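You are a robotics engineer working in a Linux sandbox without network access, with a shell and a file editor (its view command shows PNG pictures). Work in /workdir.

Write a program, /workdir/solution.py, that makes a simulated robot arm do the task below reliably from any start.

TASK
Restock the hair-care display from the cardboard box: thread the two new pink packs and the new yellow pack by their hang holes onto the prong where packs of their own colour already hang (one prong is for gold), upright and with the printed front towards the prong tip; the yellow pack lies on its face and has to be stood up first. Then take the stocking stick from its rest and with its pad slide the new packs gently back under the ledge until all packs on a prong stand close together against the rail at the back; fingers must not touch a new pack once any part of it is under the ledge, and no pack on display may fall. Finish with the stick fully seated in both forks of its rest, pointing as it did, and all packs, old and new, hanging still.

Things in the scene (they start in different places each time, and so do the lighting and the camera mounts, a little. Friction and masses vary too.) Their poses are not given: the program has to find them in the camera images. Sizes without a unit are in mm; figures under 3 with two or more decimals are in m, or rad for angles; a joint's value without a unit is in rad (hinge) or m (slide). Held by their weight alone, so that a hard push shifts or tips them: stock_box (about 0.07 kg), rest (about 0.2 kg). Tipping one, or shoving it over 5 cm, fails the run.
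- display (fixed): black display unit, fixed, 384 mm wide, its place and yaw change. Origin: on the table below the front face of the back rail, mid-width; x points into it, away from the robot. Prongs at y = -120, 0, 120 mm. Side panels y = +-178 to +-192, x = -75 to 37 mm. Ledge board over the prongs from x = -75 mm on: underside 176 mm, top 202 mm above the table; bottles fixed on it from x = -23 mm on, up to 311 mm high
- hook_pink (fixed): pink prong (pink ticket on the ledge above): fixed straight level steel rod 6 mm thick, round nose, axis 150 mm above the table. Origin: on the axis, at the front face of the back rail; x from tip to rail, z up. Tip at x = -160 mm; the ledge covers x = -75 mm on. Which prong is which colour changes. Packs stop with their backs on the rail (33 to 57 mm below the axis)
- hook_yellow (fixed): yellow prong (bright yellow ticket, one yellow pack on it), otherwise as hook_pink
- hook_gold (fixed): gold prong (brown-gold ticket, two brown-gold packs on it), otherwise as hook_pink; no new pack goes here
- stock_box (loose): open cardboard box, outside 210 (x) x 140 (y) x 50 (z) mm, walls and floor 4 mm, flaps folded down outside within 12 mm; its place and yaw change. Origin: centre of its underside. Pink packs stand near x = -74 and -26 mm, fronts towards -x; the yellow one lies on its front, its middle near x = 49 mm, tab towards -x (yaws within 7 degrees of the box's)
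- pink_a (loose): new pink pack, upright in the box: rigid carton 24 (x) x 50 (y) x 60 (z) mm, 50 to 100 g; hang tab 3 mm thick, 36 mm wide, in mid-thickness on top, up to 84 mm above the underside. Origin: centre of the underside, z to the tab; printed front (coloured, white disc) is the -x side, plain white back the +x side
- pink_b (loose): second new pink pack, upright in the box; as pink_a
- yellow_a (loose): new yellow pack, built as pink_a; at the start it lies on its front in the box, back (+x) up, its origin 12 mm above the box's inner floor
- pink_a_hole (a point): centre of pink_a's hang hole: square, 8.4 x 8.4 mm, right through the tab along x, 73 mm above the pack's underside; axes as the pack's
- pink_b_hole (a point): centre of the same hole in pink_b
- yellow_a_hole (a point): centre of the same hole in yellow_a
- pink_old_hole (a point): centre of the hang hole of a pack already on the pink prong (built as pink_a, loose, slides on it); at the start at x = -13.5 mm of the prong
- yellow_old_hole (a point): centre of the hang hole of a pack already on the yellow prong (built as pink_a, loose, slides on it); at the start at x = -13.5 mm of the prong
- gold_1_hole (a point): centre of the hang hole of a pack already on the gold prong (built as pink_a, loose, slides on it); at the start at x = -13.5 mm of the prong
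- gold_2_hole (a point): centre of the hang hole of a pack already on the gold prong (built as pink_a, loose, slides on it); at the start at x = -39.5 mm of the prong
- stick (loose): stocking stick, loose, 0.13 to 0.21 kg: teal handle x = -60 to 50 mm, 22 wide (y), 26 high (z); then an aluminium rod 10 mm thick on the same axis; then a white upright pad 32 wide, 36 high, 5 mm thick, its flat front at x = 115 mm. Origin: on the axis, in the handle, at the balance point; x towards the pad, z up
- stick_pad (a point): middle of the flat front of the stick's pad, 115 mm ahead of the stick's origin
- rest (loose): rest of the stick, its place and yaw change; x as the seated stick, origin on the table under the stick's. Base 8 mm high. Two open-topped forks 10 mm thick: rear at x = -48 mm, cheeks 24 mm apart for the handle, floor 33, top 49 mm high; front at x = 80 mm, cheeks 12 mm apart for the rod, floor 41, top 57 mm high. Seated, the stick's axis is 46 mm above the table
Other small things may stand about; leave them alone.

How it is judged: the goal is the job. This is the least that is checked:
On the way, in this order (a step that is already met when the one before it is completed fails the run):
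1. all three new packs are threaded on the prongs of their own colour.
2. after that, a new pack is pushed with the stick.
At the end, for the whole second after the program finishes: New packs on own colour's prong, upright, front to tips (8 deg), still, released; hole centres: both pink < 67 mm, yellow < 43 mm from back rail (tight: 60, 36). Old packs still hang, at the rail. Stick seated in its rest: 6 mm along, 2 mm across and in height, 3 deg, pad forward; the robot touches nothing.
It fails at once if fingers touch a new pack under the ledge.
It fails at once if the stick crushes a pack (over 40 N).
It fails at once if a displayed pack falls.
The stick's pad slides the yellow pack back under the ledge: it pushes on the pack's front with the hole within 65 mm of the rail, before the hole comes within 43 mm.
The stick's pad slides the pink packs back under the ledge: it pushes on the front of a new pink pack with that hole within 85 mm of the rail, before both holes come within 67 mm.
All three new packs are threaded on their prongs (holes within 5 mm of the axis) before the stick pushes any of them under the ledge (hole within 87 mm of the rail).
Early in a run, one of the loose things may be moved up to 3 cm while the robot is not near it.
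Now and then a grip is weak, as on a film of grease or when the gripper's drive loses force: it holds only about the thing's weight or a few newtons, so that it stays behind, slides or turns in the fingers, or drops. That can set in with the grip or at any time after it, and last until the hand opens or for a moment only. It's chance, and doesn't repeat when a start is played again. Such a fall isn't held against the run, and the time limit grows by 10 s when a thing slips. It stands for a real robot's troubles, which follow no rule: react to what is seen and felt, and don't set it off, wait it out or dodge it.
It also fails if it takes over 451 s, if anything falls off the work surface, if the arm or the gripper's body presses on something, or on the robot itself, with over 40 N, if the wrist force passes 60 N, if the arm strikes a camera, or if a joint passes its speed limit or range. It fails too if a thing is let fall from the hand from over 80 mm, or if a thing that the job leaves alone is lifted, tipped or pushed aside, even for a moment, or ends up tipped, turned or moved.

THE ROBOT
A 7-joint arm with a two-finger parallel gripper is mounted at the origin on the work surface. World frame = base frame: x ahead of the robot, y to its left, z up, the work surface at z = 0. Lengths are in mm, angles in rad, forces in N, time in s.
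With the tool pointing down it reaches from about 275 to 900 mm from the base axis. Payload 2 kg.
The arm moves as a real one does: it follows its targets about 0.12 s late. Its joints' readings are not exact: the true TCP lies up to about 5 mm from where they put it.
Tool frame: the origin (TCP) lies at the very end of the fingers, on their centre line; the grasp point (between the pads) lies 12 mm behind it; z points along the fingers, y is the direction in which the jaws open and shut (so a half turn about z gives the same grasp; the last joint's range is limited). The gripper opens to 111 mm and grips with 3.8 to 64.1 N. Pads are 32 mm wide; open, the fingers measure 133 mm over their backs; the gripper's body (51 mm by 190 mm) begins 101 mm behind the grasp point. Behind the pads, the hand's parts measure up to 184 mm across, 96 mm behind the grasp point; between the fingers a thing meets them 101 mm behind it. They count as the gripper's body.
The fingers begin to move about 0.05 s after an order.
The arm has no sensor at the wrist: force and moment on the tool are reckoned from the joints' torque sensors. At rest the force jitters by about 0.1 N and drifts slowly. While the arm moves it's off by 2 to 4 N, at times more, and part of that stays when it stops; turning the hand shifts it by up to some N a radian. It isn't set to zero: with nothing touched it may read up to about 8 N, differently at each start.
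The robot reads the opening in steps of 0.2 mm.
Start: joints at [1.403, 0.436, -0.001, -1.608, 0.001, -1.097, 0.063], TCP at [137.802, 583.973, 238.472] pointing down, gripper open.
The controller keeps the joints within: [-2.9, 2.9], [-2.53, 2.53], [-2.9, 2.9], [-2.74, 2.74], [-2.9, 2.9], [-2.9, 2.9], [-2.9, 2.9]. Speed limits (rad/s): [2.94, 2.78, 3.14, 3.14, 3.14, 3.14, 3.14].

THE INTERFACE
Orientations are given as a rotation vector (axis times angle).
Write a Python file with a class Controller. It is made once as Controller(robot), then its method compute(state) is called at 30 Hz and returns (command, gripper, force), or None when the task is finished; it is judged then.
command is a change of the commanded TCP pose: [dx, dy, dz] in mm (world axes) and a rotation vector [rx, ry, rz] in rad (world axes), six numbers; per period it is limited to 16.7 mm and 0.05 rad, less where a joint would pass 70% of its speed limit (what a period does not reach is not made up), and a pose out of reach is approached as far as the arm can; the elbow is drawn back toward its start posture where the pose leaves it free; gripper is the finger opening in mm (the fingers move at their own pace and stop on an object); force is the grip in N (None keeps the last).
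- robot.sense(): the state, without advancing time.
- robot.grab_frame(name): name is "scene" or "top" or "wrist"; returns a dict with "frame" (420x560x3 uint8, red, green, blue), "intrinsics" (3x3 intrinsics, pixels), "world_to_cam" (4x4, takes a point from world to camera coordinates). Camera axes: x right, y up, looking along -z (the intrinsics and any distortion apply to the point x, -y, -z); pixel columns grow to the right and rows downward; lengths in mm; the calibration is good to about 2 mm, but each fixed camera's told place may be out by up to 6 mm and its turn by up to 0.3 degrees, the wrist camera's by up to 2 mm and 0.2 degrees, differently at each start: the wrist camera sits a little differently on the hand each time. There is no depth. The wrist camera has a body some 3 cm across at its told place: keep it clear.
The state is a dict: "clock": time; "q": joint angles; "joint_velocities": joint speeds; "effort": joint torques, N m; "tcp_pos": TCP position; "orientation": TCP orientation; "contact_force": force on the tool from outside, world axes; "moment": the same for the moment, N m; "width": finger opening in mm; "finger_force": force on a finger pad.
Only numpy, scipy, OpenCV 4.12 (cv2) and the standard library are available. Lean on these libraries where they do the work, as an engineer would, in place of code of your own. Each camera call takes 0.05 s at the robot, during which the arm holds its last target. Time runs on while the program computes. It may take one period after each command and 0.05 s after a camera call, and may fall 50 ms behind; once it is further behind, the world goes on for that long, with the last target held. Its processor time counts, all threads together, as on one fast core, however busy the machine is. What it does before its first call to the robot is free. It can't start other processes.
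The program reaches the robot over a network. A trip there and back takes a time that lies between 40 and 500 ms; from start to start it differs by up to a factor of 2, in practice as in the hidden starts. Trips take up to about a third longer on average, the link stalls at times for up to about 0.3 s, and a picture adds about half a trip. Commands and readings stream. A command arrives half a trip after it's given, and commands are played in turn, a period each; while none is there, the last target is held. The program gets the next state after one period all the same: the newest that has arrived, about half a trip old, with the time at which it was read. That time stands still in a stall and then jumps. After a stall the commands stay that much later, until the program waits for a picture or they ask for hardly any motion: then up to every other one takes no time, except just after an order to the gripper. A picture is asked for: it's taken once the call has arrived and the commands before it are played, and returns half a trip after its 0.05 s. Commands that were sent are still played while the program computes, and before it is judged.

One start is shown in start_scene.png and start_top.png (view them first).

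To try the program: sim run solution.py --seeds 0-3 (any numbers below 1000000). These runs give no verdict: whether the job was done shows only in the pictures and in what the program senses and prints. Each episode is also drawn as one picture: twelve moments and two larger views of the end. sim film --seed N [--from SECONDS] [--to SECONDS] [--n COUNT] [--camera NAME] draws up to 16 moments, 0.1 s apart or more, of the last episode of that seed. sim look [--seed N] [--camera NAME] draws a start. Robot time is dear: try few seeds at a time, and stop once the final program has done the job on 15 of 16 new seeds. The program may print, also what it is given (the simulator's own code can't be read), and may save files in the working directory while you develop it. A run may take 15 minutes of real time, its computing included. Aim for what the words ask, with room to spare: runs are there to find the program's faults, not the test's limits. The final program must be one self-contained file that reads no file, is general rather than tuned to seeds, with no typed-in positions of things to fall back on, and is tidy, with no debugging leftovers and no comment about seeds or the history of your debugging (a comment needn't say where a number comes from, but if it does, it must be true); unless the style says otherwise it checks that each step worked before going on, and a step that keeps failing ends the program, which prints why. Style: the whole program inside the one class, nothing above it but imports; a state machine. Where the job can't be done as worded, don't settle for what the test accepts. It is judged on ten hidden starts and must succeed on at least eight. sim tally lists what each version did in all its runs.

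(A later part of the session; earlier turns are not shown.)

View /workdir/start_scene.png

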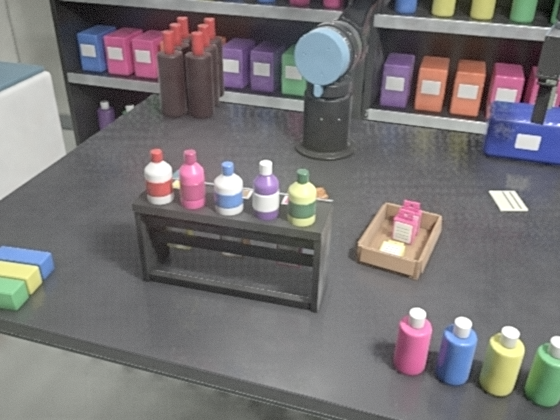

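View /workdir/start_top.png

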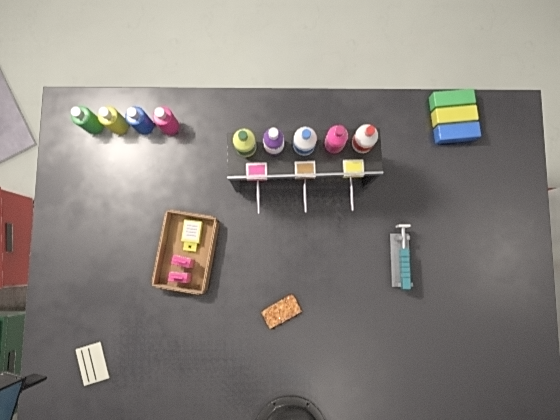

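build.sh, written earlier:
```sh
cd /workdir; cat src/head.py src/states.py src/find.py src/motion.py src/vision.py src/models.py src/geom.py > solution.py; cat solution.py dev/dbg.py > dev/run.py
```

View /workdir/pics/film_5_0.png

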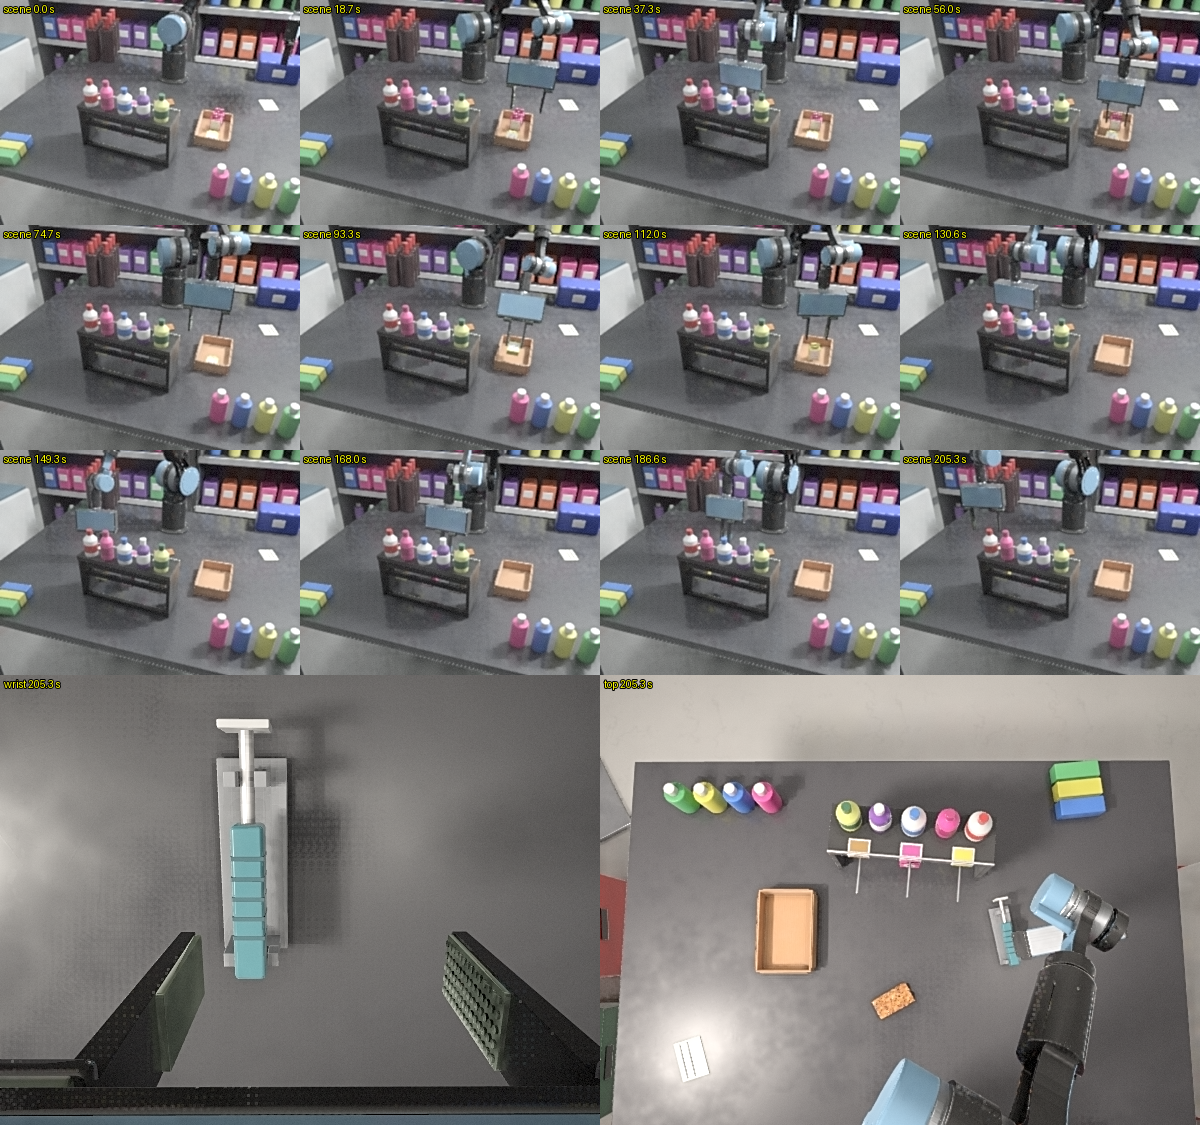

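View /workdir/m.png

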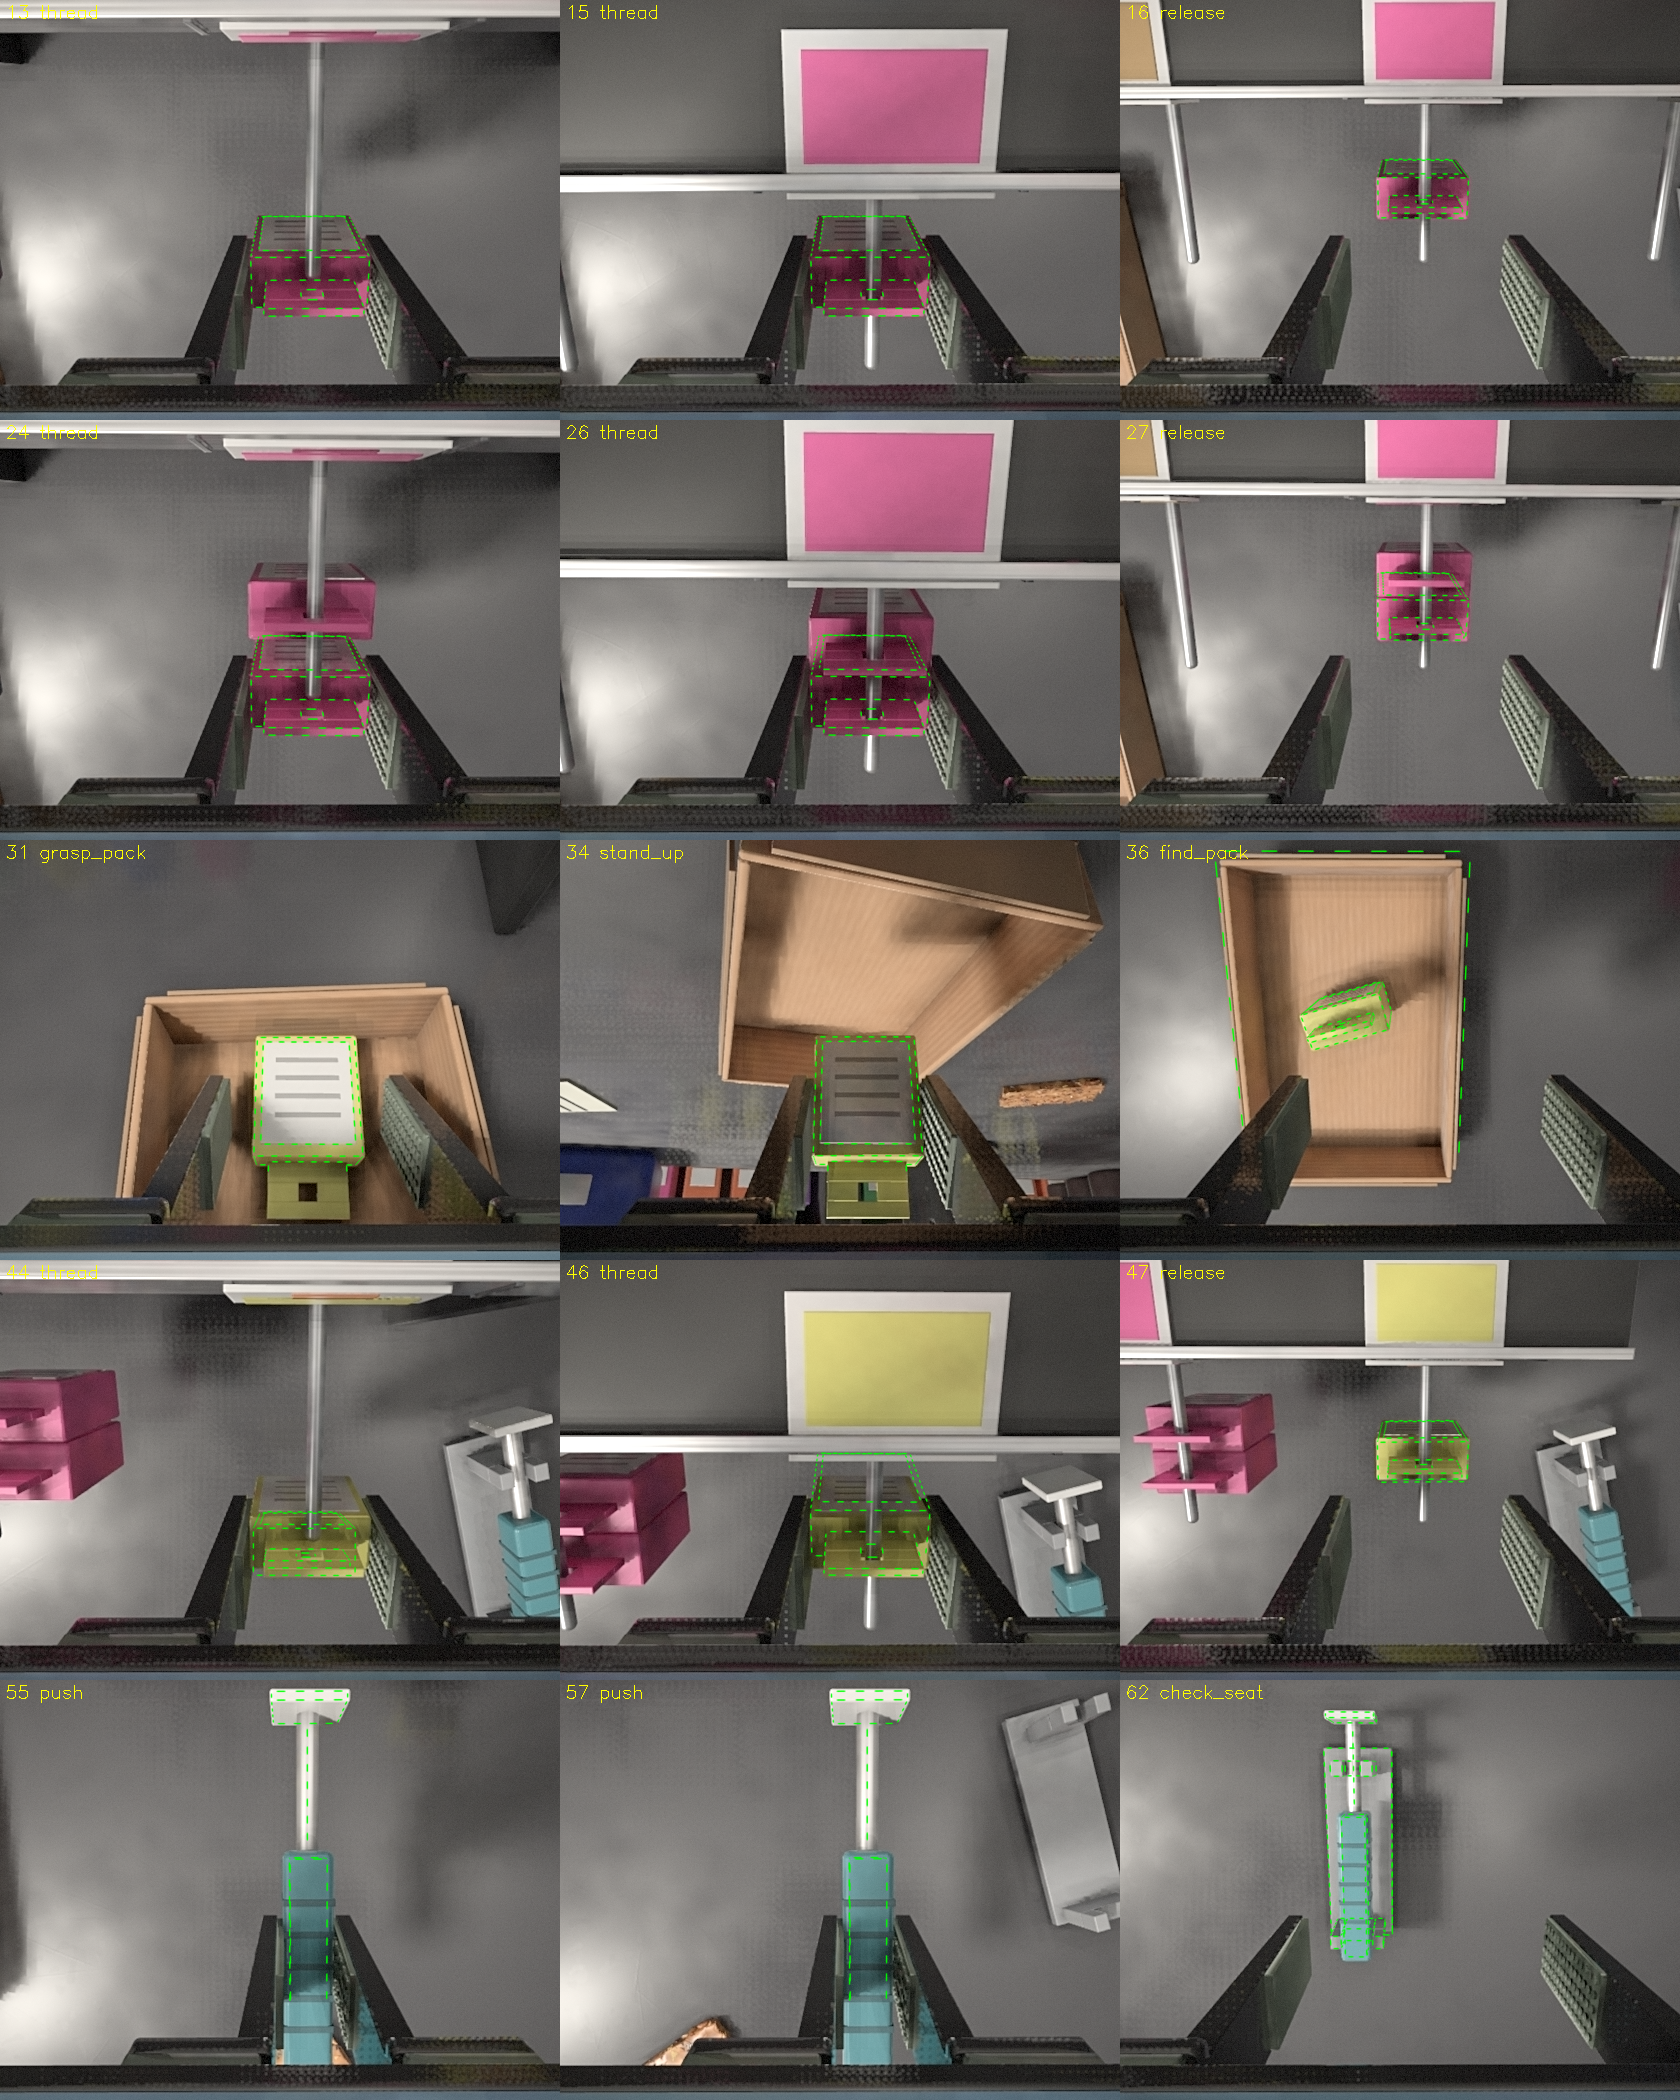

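```bash
cd /workdir; python3 - <<'E'
import sys;sys.path.insert(0,'dev')
from ed import *
sub('src/motion.py',("(-105, 37, -192, 192, 176, 205)","(-80, 37, -192, 192, 176, 205)"),("self._hidden(point[None], eye, ledge)","self._hidden(point[None] + (0, 0, 22), eye, ledge)"))
sub('src/states.py',("330, tilts=(42,))","380, tilts=(48,))"),("-height - 1.5]), 4, 3)","-height - 1.5]), 2, 3)"),
("self._find_packs(views, other, self.to_hang.count(other))","self._find_packs(views, other, self.to_hang.count(other), 0.7)"),
("self._find_packs(views, colour, self.to_hang.count(colour))","self._find_packs(views, colour, self.to_hang.count(colour), 0.55)"))
sub('src/find.py',("seed, stages):","seed, stages, least):"),("best, pose = 0.55, None","best, pose = least, None"),("colour, count):","colour, count, least):"),("(leaning, floor, 10)])","(leaning, floor, 10)], least)"),("(askew, 40, 8)])","(askew, 40, 8)], 0.55)"))
sub('src/head.py',('"yellow": (61, 15)','"yellow": (59, 18)'))
sub('dev/dbg.py',("if fn!='_best_pose': s.say","if fn not in('_best_pose','_in_hand'): s.say"),("    def _feel(","""    def _in_hand(s,view):
        n=len(s.fits);r=_Base._in_hand(s,view);sup=s.fits[n][4];k=len(s.fits)-n;del s.fits[n:]
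        if r is not None: s.fits.append((len(s.pics)-1,'_in_hand',s.mname[id(s.held['model'])],r,sup,True))
        s.say('  hand',len(s.pics)-1,None if r is None else _p6(r),'sup0 %.2f'%sup,k,'slip %.1f'%s._slip(r,s.HOLE if s.held['colour']!='teal' else (0,0,0)),'ff %.1f'%s.state['finger_force']); return r
    def _feel("""))
E
sh build.sh; time sim run dev/run.py --seeds 1-4
```

```text
seed 1: ran (232.24 s, 7.21 s of it while the program computed)
  peaks (forces smoothed over 0.04 s; joint_speed as a share of its limit): {'wrist_N': 17.6, 'joint_speed': 0.36}
  printed:
    48 s: a pink pack hangs 130 mm from the rail
    77 s: a pink pack hangs 128 mm from the rail
    144 s: a yellow pack hangs 130 mm from the rail
    230 s, inspect: the packs cannot be got into view
    230 s, inspect: the packs cannot be got into view
    230 s, inspect: the packs cannot be got into view
    230 s, inspect: the packs cannot be got into view
    230 s, inspect: the packs cannot be got into view
    Giving up: step 'inspect' keeps failing (the packs cannot be got into view).
    log 52729
seed 2: ran (235.32 s, 5.35 s of it while the program computed)
  peaks (forces smoothed over 0.04 s; joint_speed as a share of its limit): {'wrist_N': 13.95, 'joint_speed': 0.69}
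  printed:
    49 s: a pink pack hangs 130 mm from the rail
    80 s: a pink pack hangs 139 mm from the rail
    148 s: a yellow pack hangs 130 mm from the rail
    223 s: the front pink pack is 60.0 mm from the rail
    229 s: the front yellow pack is 36.5 mm from the rail
    234 s: the display is restocked and the stick is in its rest.
    log 03354
seed 3: ran (235.97 s, 5.3 s of it while the program computed)
  peaks (forces smoothed over 0.04 s; joint_speed as a share of its limit): {'wrist_N': 14.9, 'joint_speed': 0.36}
  printed:
    48 s: a pink pack hangs 130 mm from the rail
    76 s: a pink pack hangs 139 mm from the rail
    146 s: a yellow pack hangs 130 mm from the rail
    234 s, inspect: the packs cannot be got into view
    234 s, inspect: the packs cannot be got into view
    234 s, inspect: the packs cannot be got into view
    234 s, inspect: the packs cannot be got into view
    234 s, inspect: the packs cannot be got into view
    Giving up: step 'inspect' keeps failing (the packs cannot be got into view).
    log 73371
seed 4: ran (243.57 s, 7.43 s of it while the program computed)
  peaks (forces smoothed over 0.04 s; joint_speed as a share of its limit): {'wrist_N': 16.17, 'joint_speed': 0.37}
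  printed:
    51 s: a pink pack hangs 130 mm from the rail
    83 s: a pink pack hangs 139 mm from the rail
    151 s: a yellow pack hangs 130 mm from the rail
    240 s, inspect: the packs cannot be got into view
    240 s, inspect: the packs cannot be got into view
    240 s, inspect: the packs cannot be got into view
    240 s, inspect: the packs cannot be got into view
    240 s, inspect: the packs cannot be got into view
    Giving up: step 'inspect' keeps failing (the packs cannot be got into view).
    log 72617
seed 1 drawn, picture: /workdir/pics/film_9_1.png
seed 2 drawn, picture: /workdir/pics/film_9_2.png
seed 3 drawn, picture: /workdir/pics/film_9_3.png
seed 4 drawn, picture: /workdir/pics/film_9_4.png
4 run

real	3m13.670s
user	0m0.034s
sys	0m0.019s
```

```bash
cd /workdir; cat log/52729.txt; tail -42 log/03354.txt; for t in 73371 72617; do grep -e feel -e best -e release -e prong log/$t.txt; done; python3 dev/show.py 52729 "[16,24,26,27]" 2; cp m.png m1.png;  python3 dev/show.py 03354 "[63,64,65,66,27,47]"
```

View /workdir/m1.png

View /workdir/m.png

```text
0.0 == survey [ 1.4   0.44 -0.   -1.61  0.   -1.1   0.06]
0.9   fit 1 _track_box box [499.28 338.9    0.05   0.78   0.    -0.  ] sup 0.23
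0.9 == measure_display [ 1.4   0.44 -0.   -1.61  0.   -1.1   0.06]
11.9   fit 3 _state_measure_display display [735.    33.69  -0.83   5.05   0.02  -0.01] sup 0.93
11.9 == find_pack [ 0.04  0.47 -0.05 -1.66  0.03 -1.02 -0.11]
18.3   best 5 pink 0.86 [473.09 330.31   2.79   1.63   0.2   -0.03] cpu 0.66
18.3   best 5 pink 0.88 [424.47 326.34   4.19   6.26   0.17  -0.05] cpu 0.52
18.3   fit 5 _track_box box [500.42 335.09   1.01   1.48   0.01   0.01] sup 0.62
18.3   best 5 yellow 0.49 [450.69 326.69  17.32  41.66 -90.   147.24] cpu 0.61
18.3   best 5 yellow 0.52 [ 451.24  334.98   13.1  -179.56  -85.81    1.71] cpu 0.56
18.3 == grasp_pack [ 0.73  0.55 -0.02 -1.75  0.01 -0.84  0.69]
18.3   plan [  4.  -0.  30.   0.   0. 180.] 50 None cpu 0.02
22.4   fit 6 _take pack [424.14 326.33   3.41   6.42   0.14  -0.03] sup 0.88 hole [424.31 326.39  76.41]
24.8   fit 7 _take pack [424.29 326.27   3.65   6.16   0.22  -0.01] sup 0.92 hole [424.57 326.32  76.65]
26.1   fit 8 _take pack [  -3.99   -2.     29.61   -0.47   -0.08 -179.91] sup 0.85 hole [ -3.88  -1.88 -43.39]
28.3   hand 9 [  -3.96   -2.02   29.55   -0.47   -0.08 -179.89] sup0 0.90 1 slip 0.1 ff 10.0
28.3 == carry [ 0.76  0.5  -0.05 -1.89  0.04 -0.76  0.58]
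32.0   hand 10 [  -4.25   -2.08   29.93   -0.45   -0.13 -179.88] sup0 0.87 1 slip 0.4 ff 10.0
34.0   hand 11 [  -4.31   -2.12   29.92   -0.47   -0.18 -179.86] sup0 0.87 1 slip 0.4 ff 10.0
35.9   hand 12 [  -4.3    -2.1    29.96   -0.45   -0.16 -179.86] sup0 0.84 1 slip 0.4 ff 10.0
35.9   fit 12 _measure_prong prong [734.72  33.59  -0.16   5.18   0.02  -0.01] sup 0.97
35.9 == thread [-0.09  0.54 -0.04 -1.82  0.03 -0.78 -0.22]
38.5   hand 13 [  -4.29   -2.1    29.85   -0.45   -0.21 -179.86] sup0 0.84 1 slip 0.3 ff 10.0
41.1   feel [17.93  1.62 -0.01] False went 18.0 peak 2.2 absmax [2.25 1.56 0.75]
41.7   hand 14 [  -4.42   -2.11   29.91   -0.46   -0.27 -179.86] sup0 0.81 1 slip 0.4 ff 10.0
44.5   feel [20.06  1.82 -0.01] False went 20.1 peak 1.6 absmax [1.57 0.95 1.64]
45.2   hand 15 [  -5.39   -2.07   29.53   -0.49   -1.11 -179.9 ] sup0 0.78 9 slip 0.7 ff 10.0
45.2 == release [-0.1   0.62  0.   -1.66 -0.   -0.86 -0.18]
48.2   fit 16 _state_release pack [615.35 -97.31  74.79   5.01   0.23  -0.16] sup 0.88 hole [615.62 -97.09 147.79]
48.2 == find_pack [-0.1   0.52 -0.   -1.67  0.   -0.96 -0.19]
55.1   best 18 pink 0.83 [473.34 330.56   4.19   1.43   0.22   0.02] cpu 0.42
55.1   fit 18 _track_box box [500.46 334.71   1.58   1.62   0.01   0.04] sup 0.56
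55.1   best 18 yellow 0.92 [589.41 341.26  15.63 -24.   -89.88  27.06] cpu 0.44
55.1 == grasp_pack [ 0.65  0.6   0.01 -1.65 -0.01 -0.89  0.64]
55.1   plan [ -4.  -0.  30.   0.   0. 180.] 50 None cpu 0.04
57.8   fit 19 _take pack [473.02 330.59   2.98   1.31   0.32   0.07] sup 0.90 hole [473.43 330.52  75.98]
60.1   fit 20 _take pack [473.1  330.58   3.48   1.17   0.41   0.17] sup 0.85 hole [473.63 330.37  76.48]
61.5   fit 21 _take pack [  4.76  -1.9   29.27   0.09  -0.01 179.96] sup 0.96 hole [  4.78  -1.96 -43.73]
63.7   hand 22 [   4.82   -1.96   29.54    0.05    0.15 -179.97] sup0 0.96 1 slip 0.3 ff 10.0
63.7 == carry [ 0.7   0.55 -0.03 -1.8   0.03 -0.8   0.63]
67.7   hand 23 [  4.71  -2.    29.55   0.12   0.02 179.98] sup0 0.92 1 slip 0.3 ff 10.0
67.7 == thread [-0.09  0.53 -0.04 -1.84  0.03 -0.77 -0.24]
70.3   hand 24 [  4.81  -1.99  29.53   0.11   0.1  179.97] sup0 0.91 1 slip 0.3 ff 10.0
73.0   feel [17.93  1.62 -0.01] False went 18.0 peak 0.8 absmax [0.81 0.96 1.14]
73.6   hand 25 [ 33.39  -2.19  31.49   0.05   4.53 179.84] sup0 0.77 9 slip 23.0 ff 10.0
73.6 == release [-0.1   0.58 -0.02 -1.73  0.01 -0.82 -0.21]
76.6   fit 26 _state_release pack [618.97 -97.01  75.86   5.26  -0.3   -0.28] sup 0.78 hole [618.55 -96.69 148.86]
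76.6 == find_pack [-0.1   0.48 -0.02 -1.73  0.01 -0.93 -0.22]
84.0   best 28 yellow 0.83 [ 589.21  340.94   15.66 -143.5   -89.9   146.37] cpu 0.56
84.0   fit 28 _track_box box [503.78 333.57   1.99   1.37   0.01   0.04] sup 0.43
84.0 == grasp_pack [ 0.56  0.73  0.05 -1.44 -0.04 -0.97  0.59]
84.0   plan [  2.81  -0.    32.29   0.    50.   180.  ] 50 [513.78 333.8    5.99  16.51   0.     0.  ] cpu 0.11
89.0   fit 29 _take pack [ 589.64  338.88   13.47 -141.23  -89.9   144.17] sup 1.00 hole [516.74 335.14  13.36]
92.9   fit 30 _take pack [ 590.16  338.99   12.61 -102.64  -89.97  105.7 ] sup 0.98 hole [517.26 335.1   12.6 ]
95.0   fit 31 _take pack [ 23.11  -1.68  23.93   0.18  49.87 179.77] sup 0.94 hole [-32.7   -2.16 -23.12]
98.6   hand 32 [ 23.16  -1.69  24.06   0.11  49.81 179.7 ] sup0 0.91 1 slip 0.1 ff 10.0
98.6 == stand_up [ 1.35  0.88 -0.7  -2.01  0.27  0.08  0.65]
105.3   hand 33 [ 23.39  -1.67  23.74   0.22  50.11 179.85] sup0 0.97 1 slip 0.2 ff 10.0
110.4   feel [  0.   0. -10.] True went 6.9 peak 9.5 absmax [2.94 0.85 9.51]
112.1 == find_pack [ 0.41  1.16  0.31 -0.85 -0.   -1.98  0.37]
117.4   best 35 yellow 0.86 [514.37 334.06   4.23  17.38   0.12  -0.03] cpu 0.38
117.4   fit 35 _track_box box [499.52 334.33   1.55   1.55  -0.02   0.06] sup 0.38
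117.4 == grasp_pack [ 0.62  0.52 -0.03 -1.81  0.02 -0.82  0.56]
117.4   plan [ -4.  -0.  30.   0.   0. 180.] 50 None cpu 0.04
120.3   fit 36 _take pack [513.3  333.77   2.16  16.85   0.16  -0.02] sup 0.85 hole [513.48 333.86  75.16]
122.6   fit 37 _take pack [513.46 333.7    2.46  16.93   0.12   0.03] sup 0.83 hole [513.63 333.71  75.46]
124.0   fit 38 _take pack [   4.35   -2.     29.44    0.29    0.11 -179.93] sup 0.94 hole [  4.21  -1.91 -43.56]
126.1   hand 39 [   4.15   -2.07   29.35    0.27   -0.04 -179.88] sup0 0.89 1 slip 0.1 ff 10.0
126.1 == carry [ 0.64  0.59 -0.   -1.71  0.   -0.84  0.35]
128.2   hand 40 [   4.3    -1.99   29.44    0.26    0.15 -179.91] sup0 0.91 1 slip 0.1 ff 10.0
130.0   hand 41 [   4.34   -1.98   29.4     0.28    0.16 -179.94] sup0 0.84 1 slip 0.1 ff 10.0
131.9   hand 42 [   4.25   -1.99   29.34    0.26    0.07 -179.93] sup0 0.87 1 slip 0.1 ff 10.0
131.9   fit 42 _measure_prong prong [735.19  33.57   0.13   5.16   0.02  -0.01] sup 0.85
131.9 == thread [ 0.36  0.52 -0.06 -1.87  0.04 -0.76  0.19]
134.5   hand 43 [   4.22   -2.05   29.44    0.25    0.06 -179.89] sup0 0.91 1 slip 0.1 ff 10.0
137.2   feel [17.93  1.62 -0.01] False went 18.0 peak 1.8 absmax [1.84 1.39 0.91]
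137.8   hand 44 [   4.15   -2.07   29.37    0.22    0.01 -179.87] sup0 0.85 1 slip 0.1 ff 10.0
140.6   feel [19.89  1.79 -0.01] False went 20.0 peak 0.9 absmax [0.82 1.08 3.98]
141.2   hand 45 [   4.06   -2.06   29.47    0.22    0.   -179.9 ] sup0 0.76 9 slip 0.2 ff 10.0
141.2 == release [ 0.3   0.59 -0.01 -1.71  0.01 -0.84  0.19]
144.3   fit 46 _state_release pack [594.06 141.69  74.82   5.06   0.67   0.37] sup 0.73 hole [594.95 141.3  147.81]
144.3 == find_stick [ 0.31  0.49 -0.02 -1.72  0.01 -0.94  0.2 ]
165.6   best 50 teal 0.71 [ 470.05 -266.69   46.08    9.18   -0.08    0.03] cpu 0.39
165.6   best 50 teal 0.45 [ 464.8  -267.55   19.23    9.51   -1.67   90.07] cpu 0.49
165.6   best 50 teal 0.71 [ 470.06 -266.71   45.92    9.18   -0.31    0.23] cpu 0.54
165.6   best 50 teal 0.71 [ 470.03 -266.7    46.12    9.17   -0.25    0.17] cpu 0.58
165.6   fit 50 _track_rest rest [ 469.95 -266.43    0.15    9.17    0.03    0.2 ] sup 0.88
165.6 == grasp_stick [-0.48  0.47 -0.07 -1.8   0.04 -0.87 -0.65]
169.7   fit 51 _take stick [ 470.   -267.32   46.1     9.26   -0.09    0.04] sup 0.90
172.0   fit 52 _take stick [ 469.99 -267.09   46.02    9.18   -0.19    0.2 ] sup 0.76
173.4   fit 53 _take stick [  -3.28   -1.94  -10.48   -0.18   -9.92 -179.93] sup 0.80
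175.6   hand 54 [  -3.3    -1.88  -10.14   -0.19   -9.79 -179.93] sup0 0.78 9 slip 0.3 ff 11.0
175.6 == push [-0.51  0.44 -0.   -1.98  0.2  -0.59 -0.84]
178.0   hand 55 [  -3.19   -2.07  -10.03   -0.09   -9.91 -179.98] sup0 0.90 1 slip 0.5 ff 11.0
183.8   feel [92.62  8.39 -0.04] False went 93.0 peak 2.0 absmax [2.14 2.79 3.28]
188.3   feel [ 7.97  0.72 -0.  ] True went 4.1 peak 5.6 absmax [5.57 0.57 1.17]
191.4   hand 56 [  -3.24   -2.05   -9.91   -0.11   -9.89 -179.99] sup0 0.85 1 slip 0.6 ff 11.0
191.4 == push [-0.14  0.35 -0.08 -2.17  0.17 -0.46 -0.44]
194.2   hand 57 [  -3.22   -1.94  -10.11   -0.14   -9.82 -179.97] sup0 0.90 1 slip 0.4 ff 11.0
200.8   feel [116.53  10.51  -0.05] False went 117.0 peak 1.0 absmax [2.4  1.87 2.22]
205.6   feel [ 7.97  0.72 -0.  ] True went 4.3 peak 6.1 absmax [6.11 0.43 1.74]
209.0   hand 58 [  -3.27   -2.     -9.98   -0.11   -9.78 -179.98] sup0 0.90 1 slip 0.5 ff 11.0
209.0 == seat [ 0.56  0.35 -0.19 -2.22  0.03 -0.42  0.28]
213.4   hand 59 [  -3.29   -1.96  -10.22   -0.22   -9.9  -179.93] sup0 0.88 1 slip 0.3 ff 11.0
215.4   hand 60 [  -3.29   -1.97  -10.21   -0.18   -9.93 -179.96] sup0 0.80 1 slip 0.3 ff 11.0
215.4   fit 60 _track_rest rest [ 469.65 -264.03    0.21    9.36    0.06    0.22] sup 0.83
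218.6   hand 61 [  -3.33   -1.93  -10.14   -0.2    -9.78 -179.94] sup0 0.85 1 slip 0.3 ff 11.0
221.2   feel [ -0.03   0.06 -17.  ] False went 17.0 peak 2.0 absmax [2.18 1.23 2.02]
224.3   feel [ 0.    0.   -4.39] True went 3.2 peak 18.2 absmax [ 3.68  3.23 18.18]
226.0 == check_seat [-0.52  0.49  0.01 -2.    0.21 -0.52 -0.85]
230.2   best 63 teal 0.75 [ 469.52 -263.66   46.61    9.32    0.01    0.03] cpu 0.28
230.2   fit 63 _track_rest rest [ 469.49 -263.37    0.19    9.35    0.1     0.27] sup 0.90
230.2 == inspect [-0.47  0.47 -0.05 -1.76  0.03 -0.9  -0.7 ]
230.2 !!!! ('the packs cannot be got into view', None)
230.2 == inspect [-0.47  0.47 -0.05 -1.76  0.03 -0.9  -0.7 ]
230.2 !!!! ('the packs cannot be got into view', None)
230.2 == inspect [-0.47  0.47 -0.05 -1.76  0.03 -0.9  -0.7 ]
230.2 !!!! ('the packs cannot be got into view', None)
230.2 == inspect [-0.47  0.47 -0.05 -1.76  0.03 -0.9  -0.7 ]
230.2 !!!! ('the packs cannot be got into view', None)
230.2 == inspect [-0.47  0.47 -0.05 -1.76  0.03 -0.9  -0.7 ]
230.2 !!!! ('the packs cannot be got into view', None)
144.9   hand 46 [  4.16  -0.4   29.19   0.16  -0.02 180.  ] sup0 0.89 1 slip 0.2 ff 10.0
144.9 == release [ 0.07  0.58 -0.02 -1.75  0.02 -0.82  0.1 ]
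147.7   fit 47 _state_release pack [598.38  -5.14  74.29  -3.72   0.03   0.09] sup 0.86 hole [598.41  -5.25 147.29]
147.7 == find_stick [ 0.08  0.47 -0.03 -1.75  0.02 -0.92  0.1 ]
152.7   best 49 teal 0.77 [ 437.71 -273.96   45.69   11.73   -0.02   -0.02] cpu 0.36
152.7   fit 49 _track_rest rest [ 437.68 -273.76   -0.2    11.79   -0.02    0.17] sup 0.91
152.7 == grasp_stick [-0.52  0.46 -0.08 -1.83  0.05 -0.85 -0.56]
156.3   fit 50 _take stick [ 437.76 -274.32   46.07   11.73   -0.01   -0.04] sup 0.84
158.5   fit 51 _take stick [ 437.73 -274.39   45.76   11.69   -0.02   -0.05] sup 0.86
159.8   fit 52 _take stick [ -3.4   -0.2  -10.26  -0.09 -10.   179.89] sup 0.93
161.8   hand 53 [ -3.47  -0.1  -10.17  -0.13  -9.79 179.89] sup0 0.89 1 slip 0.1 ff 11.0
161.8 == push [-0.56  0.41 -0.   -2.03  0.22 -0.58 -0.95]
164.4   hand 54 [ -3.56  -0.22 -10.21  -0.08  -9.65 179.87] sup0 0.91 1 slip 0.2 ff 11.0
170.1   feel [92.79 -6.24 -0.21] False went 93.0 peak 2.5 absmax [2.63 2.19 1.8 ]
174.9   feel [ 7.98 -0.54 -0.02] True went 4.3 peak 5.3 absmax [5.28 1.39 1.08]
177.8   hand 55 [ -3.58  -0.24 -10.26  -0.07  -9.61 179.86] sup0 0.91 1 slip 0.3 ff 11.0
177.8 == push [-0.1   0.32 -0.11 -2.23  0.15 -0.43 -0.27]
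179.8   hand 56 [ -3.57  -0.2  -10.25  -0.08  -9.69 179.88] sup0 0.91 1 slip 0.2 ff 11.0
186.5   feel [116.74  -7.79  -0.27] False went 117.0 peak 2.7 absmax [2.73 2.05 1.2 ]
191.5   feel [ 7.98 -0.53 -0.02] True went 4.4 peak 4.2 absmax [4.12 1.3  1.4 ]
194.7   hand 57 [ -3.54  -0.21 -10.22  -0.08  -9.76 179.88] sup0 0.87 1 slip 0.2 ff 11.0
194.7 == seat [ 0.26  0.32 -0.17 -2.25  0.07 -0.41  0.12]
198.9   hand 58 [ -3.43  -0.21 -10.07  -0.09  -9.96 179.84] sup0 0.96 1 slip 0.2 ff 11.0
200.8   hand 59 [ -3.45  -0.31 -10.    -0.08  -9.88 179.88] sup0 0.98 1 slip 0.3 ff 11.0
200.8   fit 59 _track_rest rest [ 437.65 -273.71   -0.49   11.55   -0.04    0.14] sup 0.79
203.7   hand 60 [ -3.43  -0.18 -10.07  -0.11  -9.92 179.86] sup0 0.89 1 slip 0.2 ff 11.0
206.3   feel [  0.     0.04 -17.  ] False went 17.0 peak 1.2 absmax [2.31 1.1  1.25]
209.1   feel [ 0.    0.   -4.36] True went 2.7 peak 15.6 absmax [ 2.13  1.69 15.63]
210.7 == check_seat [-0.58  0.48  0.01 -2.05  0.25 -0.51 -0.98]
214.3   best 62 teal 0.78 [ 437.64 -273.48   45.16   11.41   -0.03   -0.03] cpu 0.29
214.3   fit 62 _track_rest rest [ 437.52 -273.26   -0.44   11.6    -0.09    0.14] sup 0.92
214.3 == inspect [-0.5   0.45 -0.07 -1.81  0.04 -0.88 -0.79]
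222.7   fit 64 _state_inspect display [729.35 -14.5   -0.46  -3.96   0.1   -0.  ] sup 0.94
222.7   fit 64 _state_inspect pack [ 661.2  -130.16   75.76   -3.09    0.18   -0.3 ] sup 0.90 hole [ 661.45 -129.78  148.76]
222.7   fit 64 _state_inspect pack [ 661.15 -130.15   75.8    -3.09    0.21   -0.3 ] sup 0.90 hole [ 661.44 -129.78  148.8 ]
222.7   fit 64 _state_inspect pack [ 655.63 -129.61   75.1    -0.06    0.09   -0.41] sup 0.50 hole [ 655.74 -129.09  148.1 ]
222.7   fit 64 _state_inspect pack [ 636.28 -127.5    75.53   -3.19    0.32    0.94] sup 0.30 hole [ 636.62 -128.72  148.52]
229.4   fit 66 _state_inspect display [729.53 -14.55  -0.29  -3.88   0.05   0.07] sup 0.91
229.4   fit 66 _state_inspect pack [694.38 -12.63  75.56  -3.99  -0.86  -0.35] sup 0.88 hole [693.32 -12.11 148.55]
229.4   fit 66 _state_inspect pack [694.36 -12.64  75.59  -4.01  -0.88  -0.36] sup 0.89 hole [693.28 -12.11 148.58]
229.4   fit 66 _state_inspect pack [681.33 -11.33  75.41 -10.39  -0.87  -0.24] sup 0.34 hole [680.3  -10.83 148.41]
229.4   fit 66 _state_inspect pack [666.15 -11.51  75.56  -3.16  -0.8    0.07] sup 0.34 hole [665.13 -11.54 148.55]
18.5   best 5 pink 0.85 [494.47 296.65   4.69  -6.42   0.36   0.07] cpu 0.44
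18.5   best 5 pink 0.86 [447.52 301.81   4.68  -0.7    0.23   0.16] cpu 0.48
18.5   best 5 yellow 0.53 [ 473.4   298.31   15.08 -123.78  -89.95  -60.73] cpu 0.42
18.5   best 5 yellow 0.54 [474.27 297.98  13.44 176.54 -83.64  -1.05] cpu 0.62
35.6   fit 12 _measure_prong prong [725.33 -17.89   0.34   1.35   0.08   0.04] sup 1.00
41.1   feel [18.    0.42 -0.03] False went 18.0 peak 1.7 absmax [1.73 1.09 2.07]
44.7   feel [20.01  0.47 -0.03] False went 20.0 peak 1.1 absmax [1.1  1.07 1.44]
45.3 == release [ 0.24  0.58 -0.02 -1.74  0.01 -0.82  0.19]
48.5   fit 16 _state_release pack [592.16  99.48  75.75   0.97   0.29   0.31] sup 0.90 hole [592.54  99.09 148.74]
53.0   best 18 pink 0.86 [494.51 296.69   4.73  -6.42   0.34   0.14] cpu 0.39
53.0   best 18 yellow 0.89 [611.86 288.86  16.25 -18.82 -89.75  15.49] cpu 0.37
69.6   feel [18.    0.42 -0.03] False went 18.0 peak 1.2 absmax [1.21 1.   0.68]
72.4   feel [12.87  0.3  -0.02] False went 12.9 peak 0.9 absmax [0.85 0.84 1.  ]
73.1 == release [ 0.25  0.57 -0.02 -1.76  0.02 -0.81  0.19]
76.1   fit 27 _state_release pack [590.69 100.79  76.56  -0.13  -5.15   1.25] sup 0.81 hole [584.13  99.21 149.25]
82.0   best 29 yellow 0.84 [611.79 288.66  16.25 -53.97 -89.81  50.57] cpu 0.71
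109.6   feel [  0.   0. -10.] True went 8.8 peak 9.0 absmax [1.88 0.67 8.98]
116.9   best 36 yellow 0.89 [530.29 289.92   4.57  15.26   0.17   0.17] cpu 0.43
133.5   fit 43 _measure_prong prong [725.14 -17.83   0.57   1.29   0.08   0.04] sup 1.00
138.8   feel [18.    0.41 -0.03] False went 18.0 peak 1.8 absmax [1.83 1.03 2.82]
142.2   feel [19.86  0.45 -0.03] False went 19.9 peak 1.1 absmax [1.15 1.15 4.9 ]
142.9 == release [ 0.04  0.57 -0.02 -1.76  0.02 -0.81 -0.01]
145.9   fit 47 _state_release pack [595.11 -20.16  75.41   1.04   0.04   0.22] sup 0.89 hole [595.16 -20.45 148.41]
169.3   best 51 teal 0.77 [ 457.02 -286.47   46.05    6.18    0.08    0.07] cpu 0.32
190.9   feel [92.97  2.19 -0.13] False went 93.0 peak 1.4 absmax [1.39 2.76 3.6 ]
195.4   feel [ 8.    0.19 -0.01] True went 4.0 peak 5.3 absmax [5.26 0.52 1.45]
207.5   feel [116.97   2.64  -0.17] False went 117.0 peak 0.8 absmax [1.54 3.67 1.69]
212.1   feel [ 8.    0.18 -0.01] True went 3.9 peak 6.1 absmax [6.04 1.57 1.19]
226.0   feel [ -0.04   0.07 -17.  ] False went 17.0 peak 3.0 absmax [1.2  1.9  2.97]
228.2   feel [ 0.    0.   -4.46] True went 1.5 peak 16.2 absmax [ 2.78  3.2  16.16]
234.0   best 64 teal 0.78 [ 456.94 -285.27   46.46    5.9     0.16    0.06] cpu 0.33
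19.6   best 5 pink 0.87 [474.13 289.59   1.19  -1.73   0.18   0.02] cpu 0.37
19.6   best 5 pink 0.87 [425.54 294.14   2.41   2.93   0.18   0.05] cpu 0.35
19.6   best 5 yellow 0.49 [447.92 286.71  16.26 117.43 -89.96  63.65] cpu 0.40
19.6   best 5 yellow 0.54 [449.28 286.05   9.43 148.42 -82.54  33.06] cpu 0.55
38.0   fit 12 _measure_prong prong [748.1    1.71  -1.58  -3.86  -0.04   0.11] sup 0.93
43.4   feel [17.96 -1.21  0.01] False went 18.0 peak 0.7 absmax [0.86 2.03 2.56]
46.9   feel [19.93 -1.35  0.01] False went 20.0 peak 2.5 absmax [2.54 0.68 0.61]
47.6 == release [-0.12  0.61 -0.   -1.69  0.01 -0.84 -0.05]
50.7   fit 16 _state_release pack [ 609.3  -109.27   72.72   -3.41    0.34   -0.12] sup 0.83 hole [ 609.74 -109.14  145.72]
58.5   best 18 pink 0.81 [474.27 289.74   2.41  -1.86   0.24   0.04] cpu 0.37
58.5   best 18 yellow 0.90 [587.11 290.8   14.15   6.67 -89.9   -4.21] cpu 0.49
76.4   feel [17.96 -1.21  0.01] False went 18.0 peak 1.0 absmax [1.03 0.64 1.43]
79.3   feel [12.72 -0.86  0.01] False went 12.7 peak 0.5 absmax [0.52 1.03 1.23]
79.9 == release [-0.11  0.6  -0.01 -1.72  0.01 -0.83 -0.05]
82.9   fit 27 _state_release pack [ 606.36 -108.69   73.88   -3.78   -4.16    0.19] sup 0.55 hole [ 601.06 -108.58  146.69]
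89.4   best 29 yellow 0.85 [ 586.96  290.42   14.09 -111.71  -89.86  114.  ] cpu 0.51
114.8   feel [  0.   0. -10.] True went 6.8 peak 10.3 absmax [ 2.88  1.62 10.31]
122.1   best 36 yellow 0.89 [511.53 295.03   2.25  15.71   0.1   -0.04] cpu 0.52
138.8   fit 43 _measure_prong prong [748.24   1.56  -2.01  -3.81  -0.04   0.11] sup 1.00
144.2   feel [17.96 -1.2   0.01] False went 18.0 peak 2.3 absmax [2.25 1.08 1.1 ]
147.7   feel [19.7  -1.31  0.01] False went 19.7 peak 1.1 absmax [1.72 1.03 3.61]
148.3 == release [ 0.26  0.63  0.01 -1.64 -0.   -0.87  0.33]
151.4   fit 47 _state_release pack [625.77 130.1   72.85  -3.79   0.23   0.6 ] sup 0.83 hole [626.01 129.32 145.85]
172.9   best 51 teal 0.71 [ 456.29 -271.12   45.1    12.42    0.08    0.04] cpu 0.34
172.9   best 51 teal 0.44 [ 453.66 -271.2    13.94   12.35   -1.6    -0.12] cpu 0.42
172.9   best 51 teal 0.71 [ 456.32 -271.07   44.91   12.42    0.17    0.23] cpu 0.60
172.9   best 51 teal 0.72 [ 456.23 -271.13   45.91   12.42    0.43    0.22] cpu 0.66
193.2   feel [92.79 -6.27  0.06] False went 93.0 peak 0.8 absmax [1.13 1.22 2.81]
197.7   feel [ 7.98 -0.54  0.01] True went 3.8 peak 5.4 absmax [5.41 0.77 1.09]
210.7   feel [116.74  -7.78   0.07] False went 117.0 peak 2.5 absmax [2.52 1.9  1.85]
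215.4   feel [ 7.98 -0.53  0.01] True went 4.2 peak 5.0 absmax [4.98 0.6  1.48]
232.7   feel [ -0.05   0.05 -17.  ] False went 17.0 peak 2.9 absmax [0.97 1.26 2.9 ]
234.6   feel [ 0.    0.   -4.28] True went 1.1 peak 17.6 absmax [ 3.22  2.8  17.56]
240.3   best 64 teal 0.66 [ 455.55 -269.17   45.35   12.51    0.1     0.06] cpu 0.49
240.3   best 64 teal 0.41 [ 451.25 -274.21   15.03   13.1    -1.61    0.07] cpu 0.66
240.3   best 64 teal 0.66 [ 455.56 -269.15   45.36   12.52    0.31    0.56] cpu 0.49
240.3   best 64 teal 0.66 [ 455.51 -269.17   46.29   12.53    0.49    0.55] cpu 0.51
```

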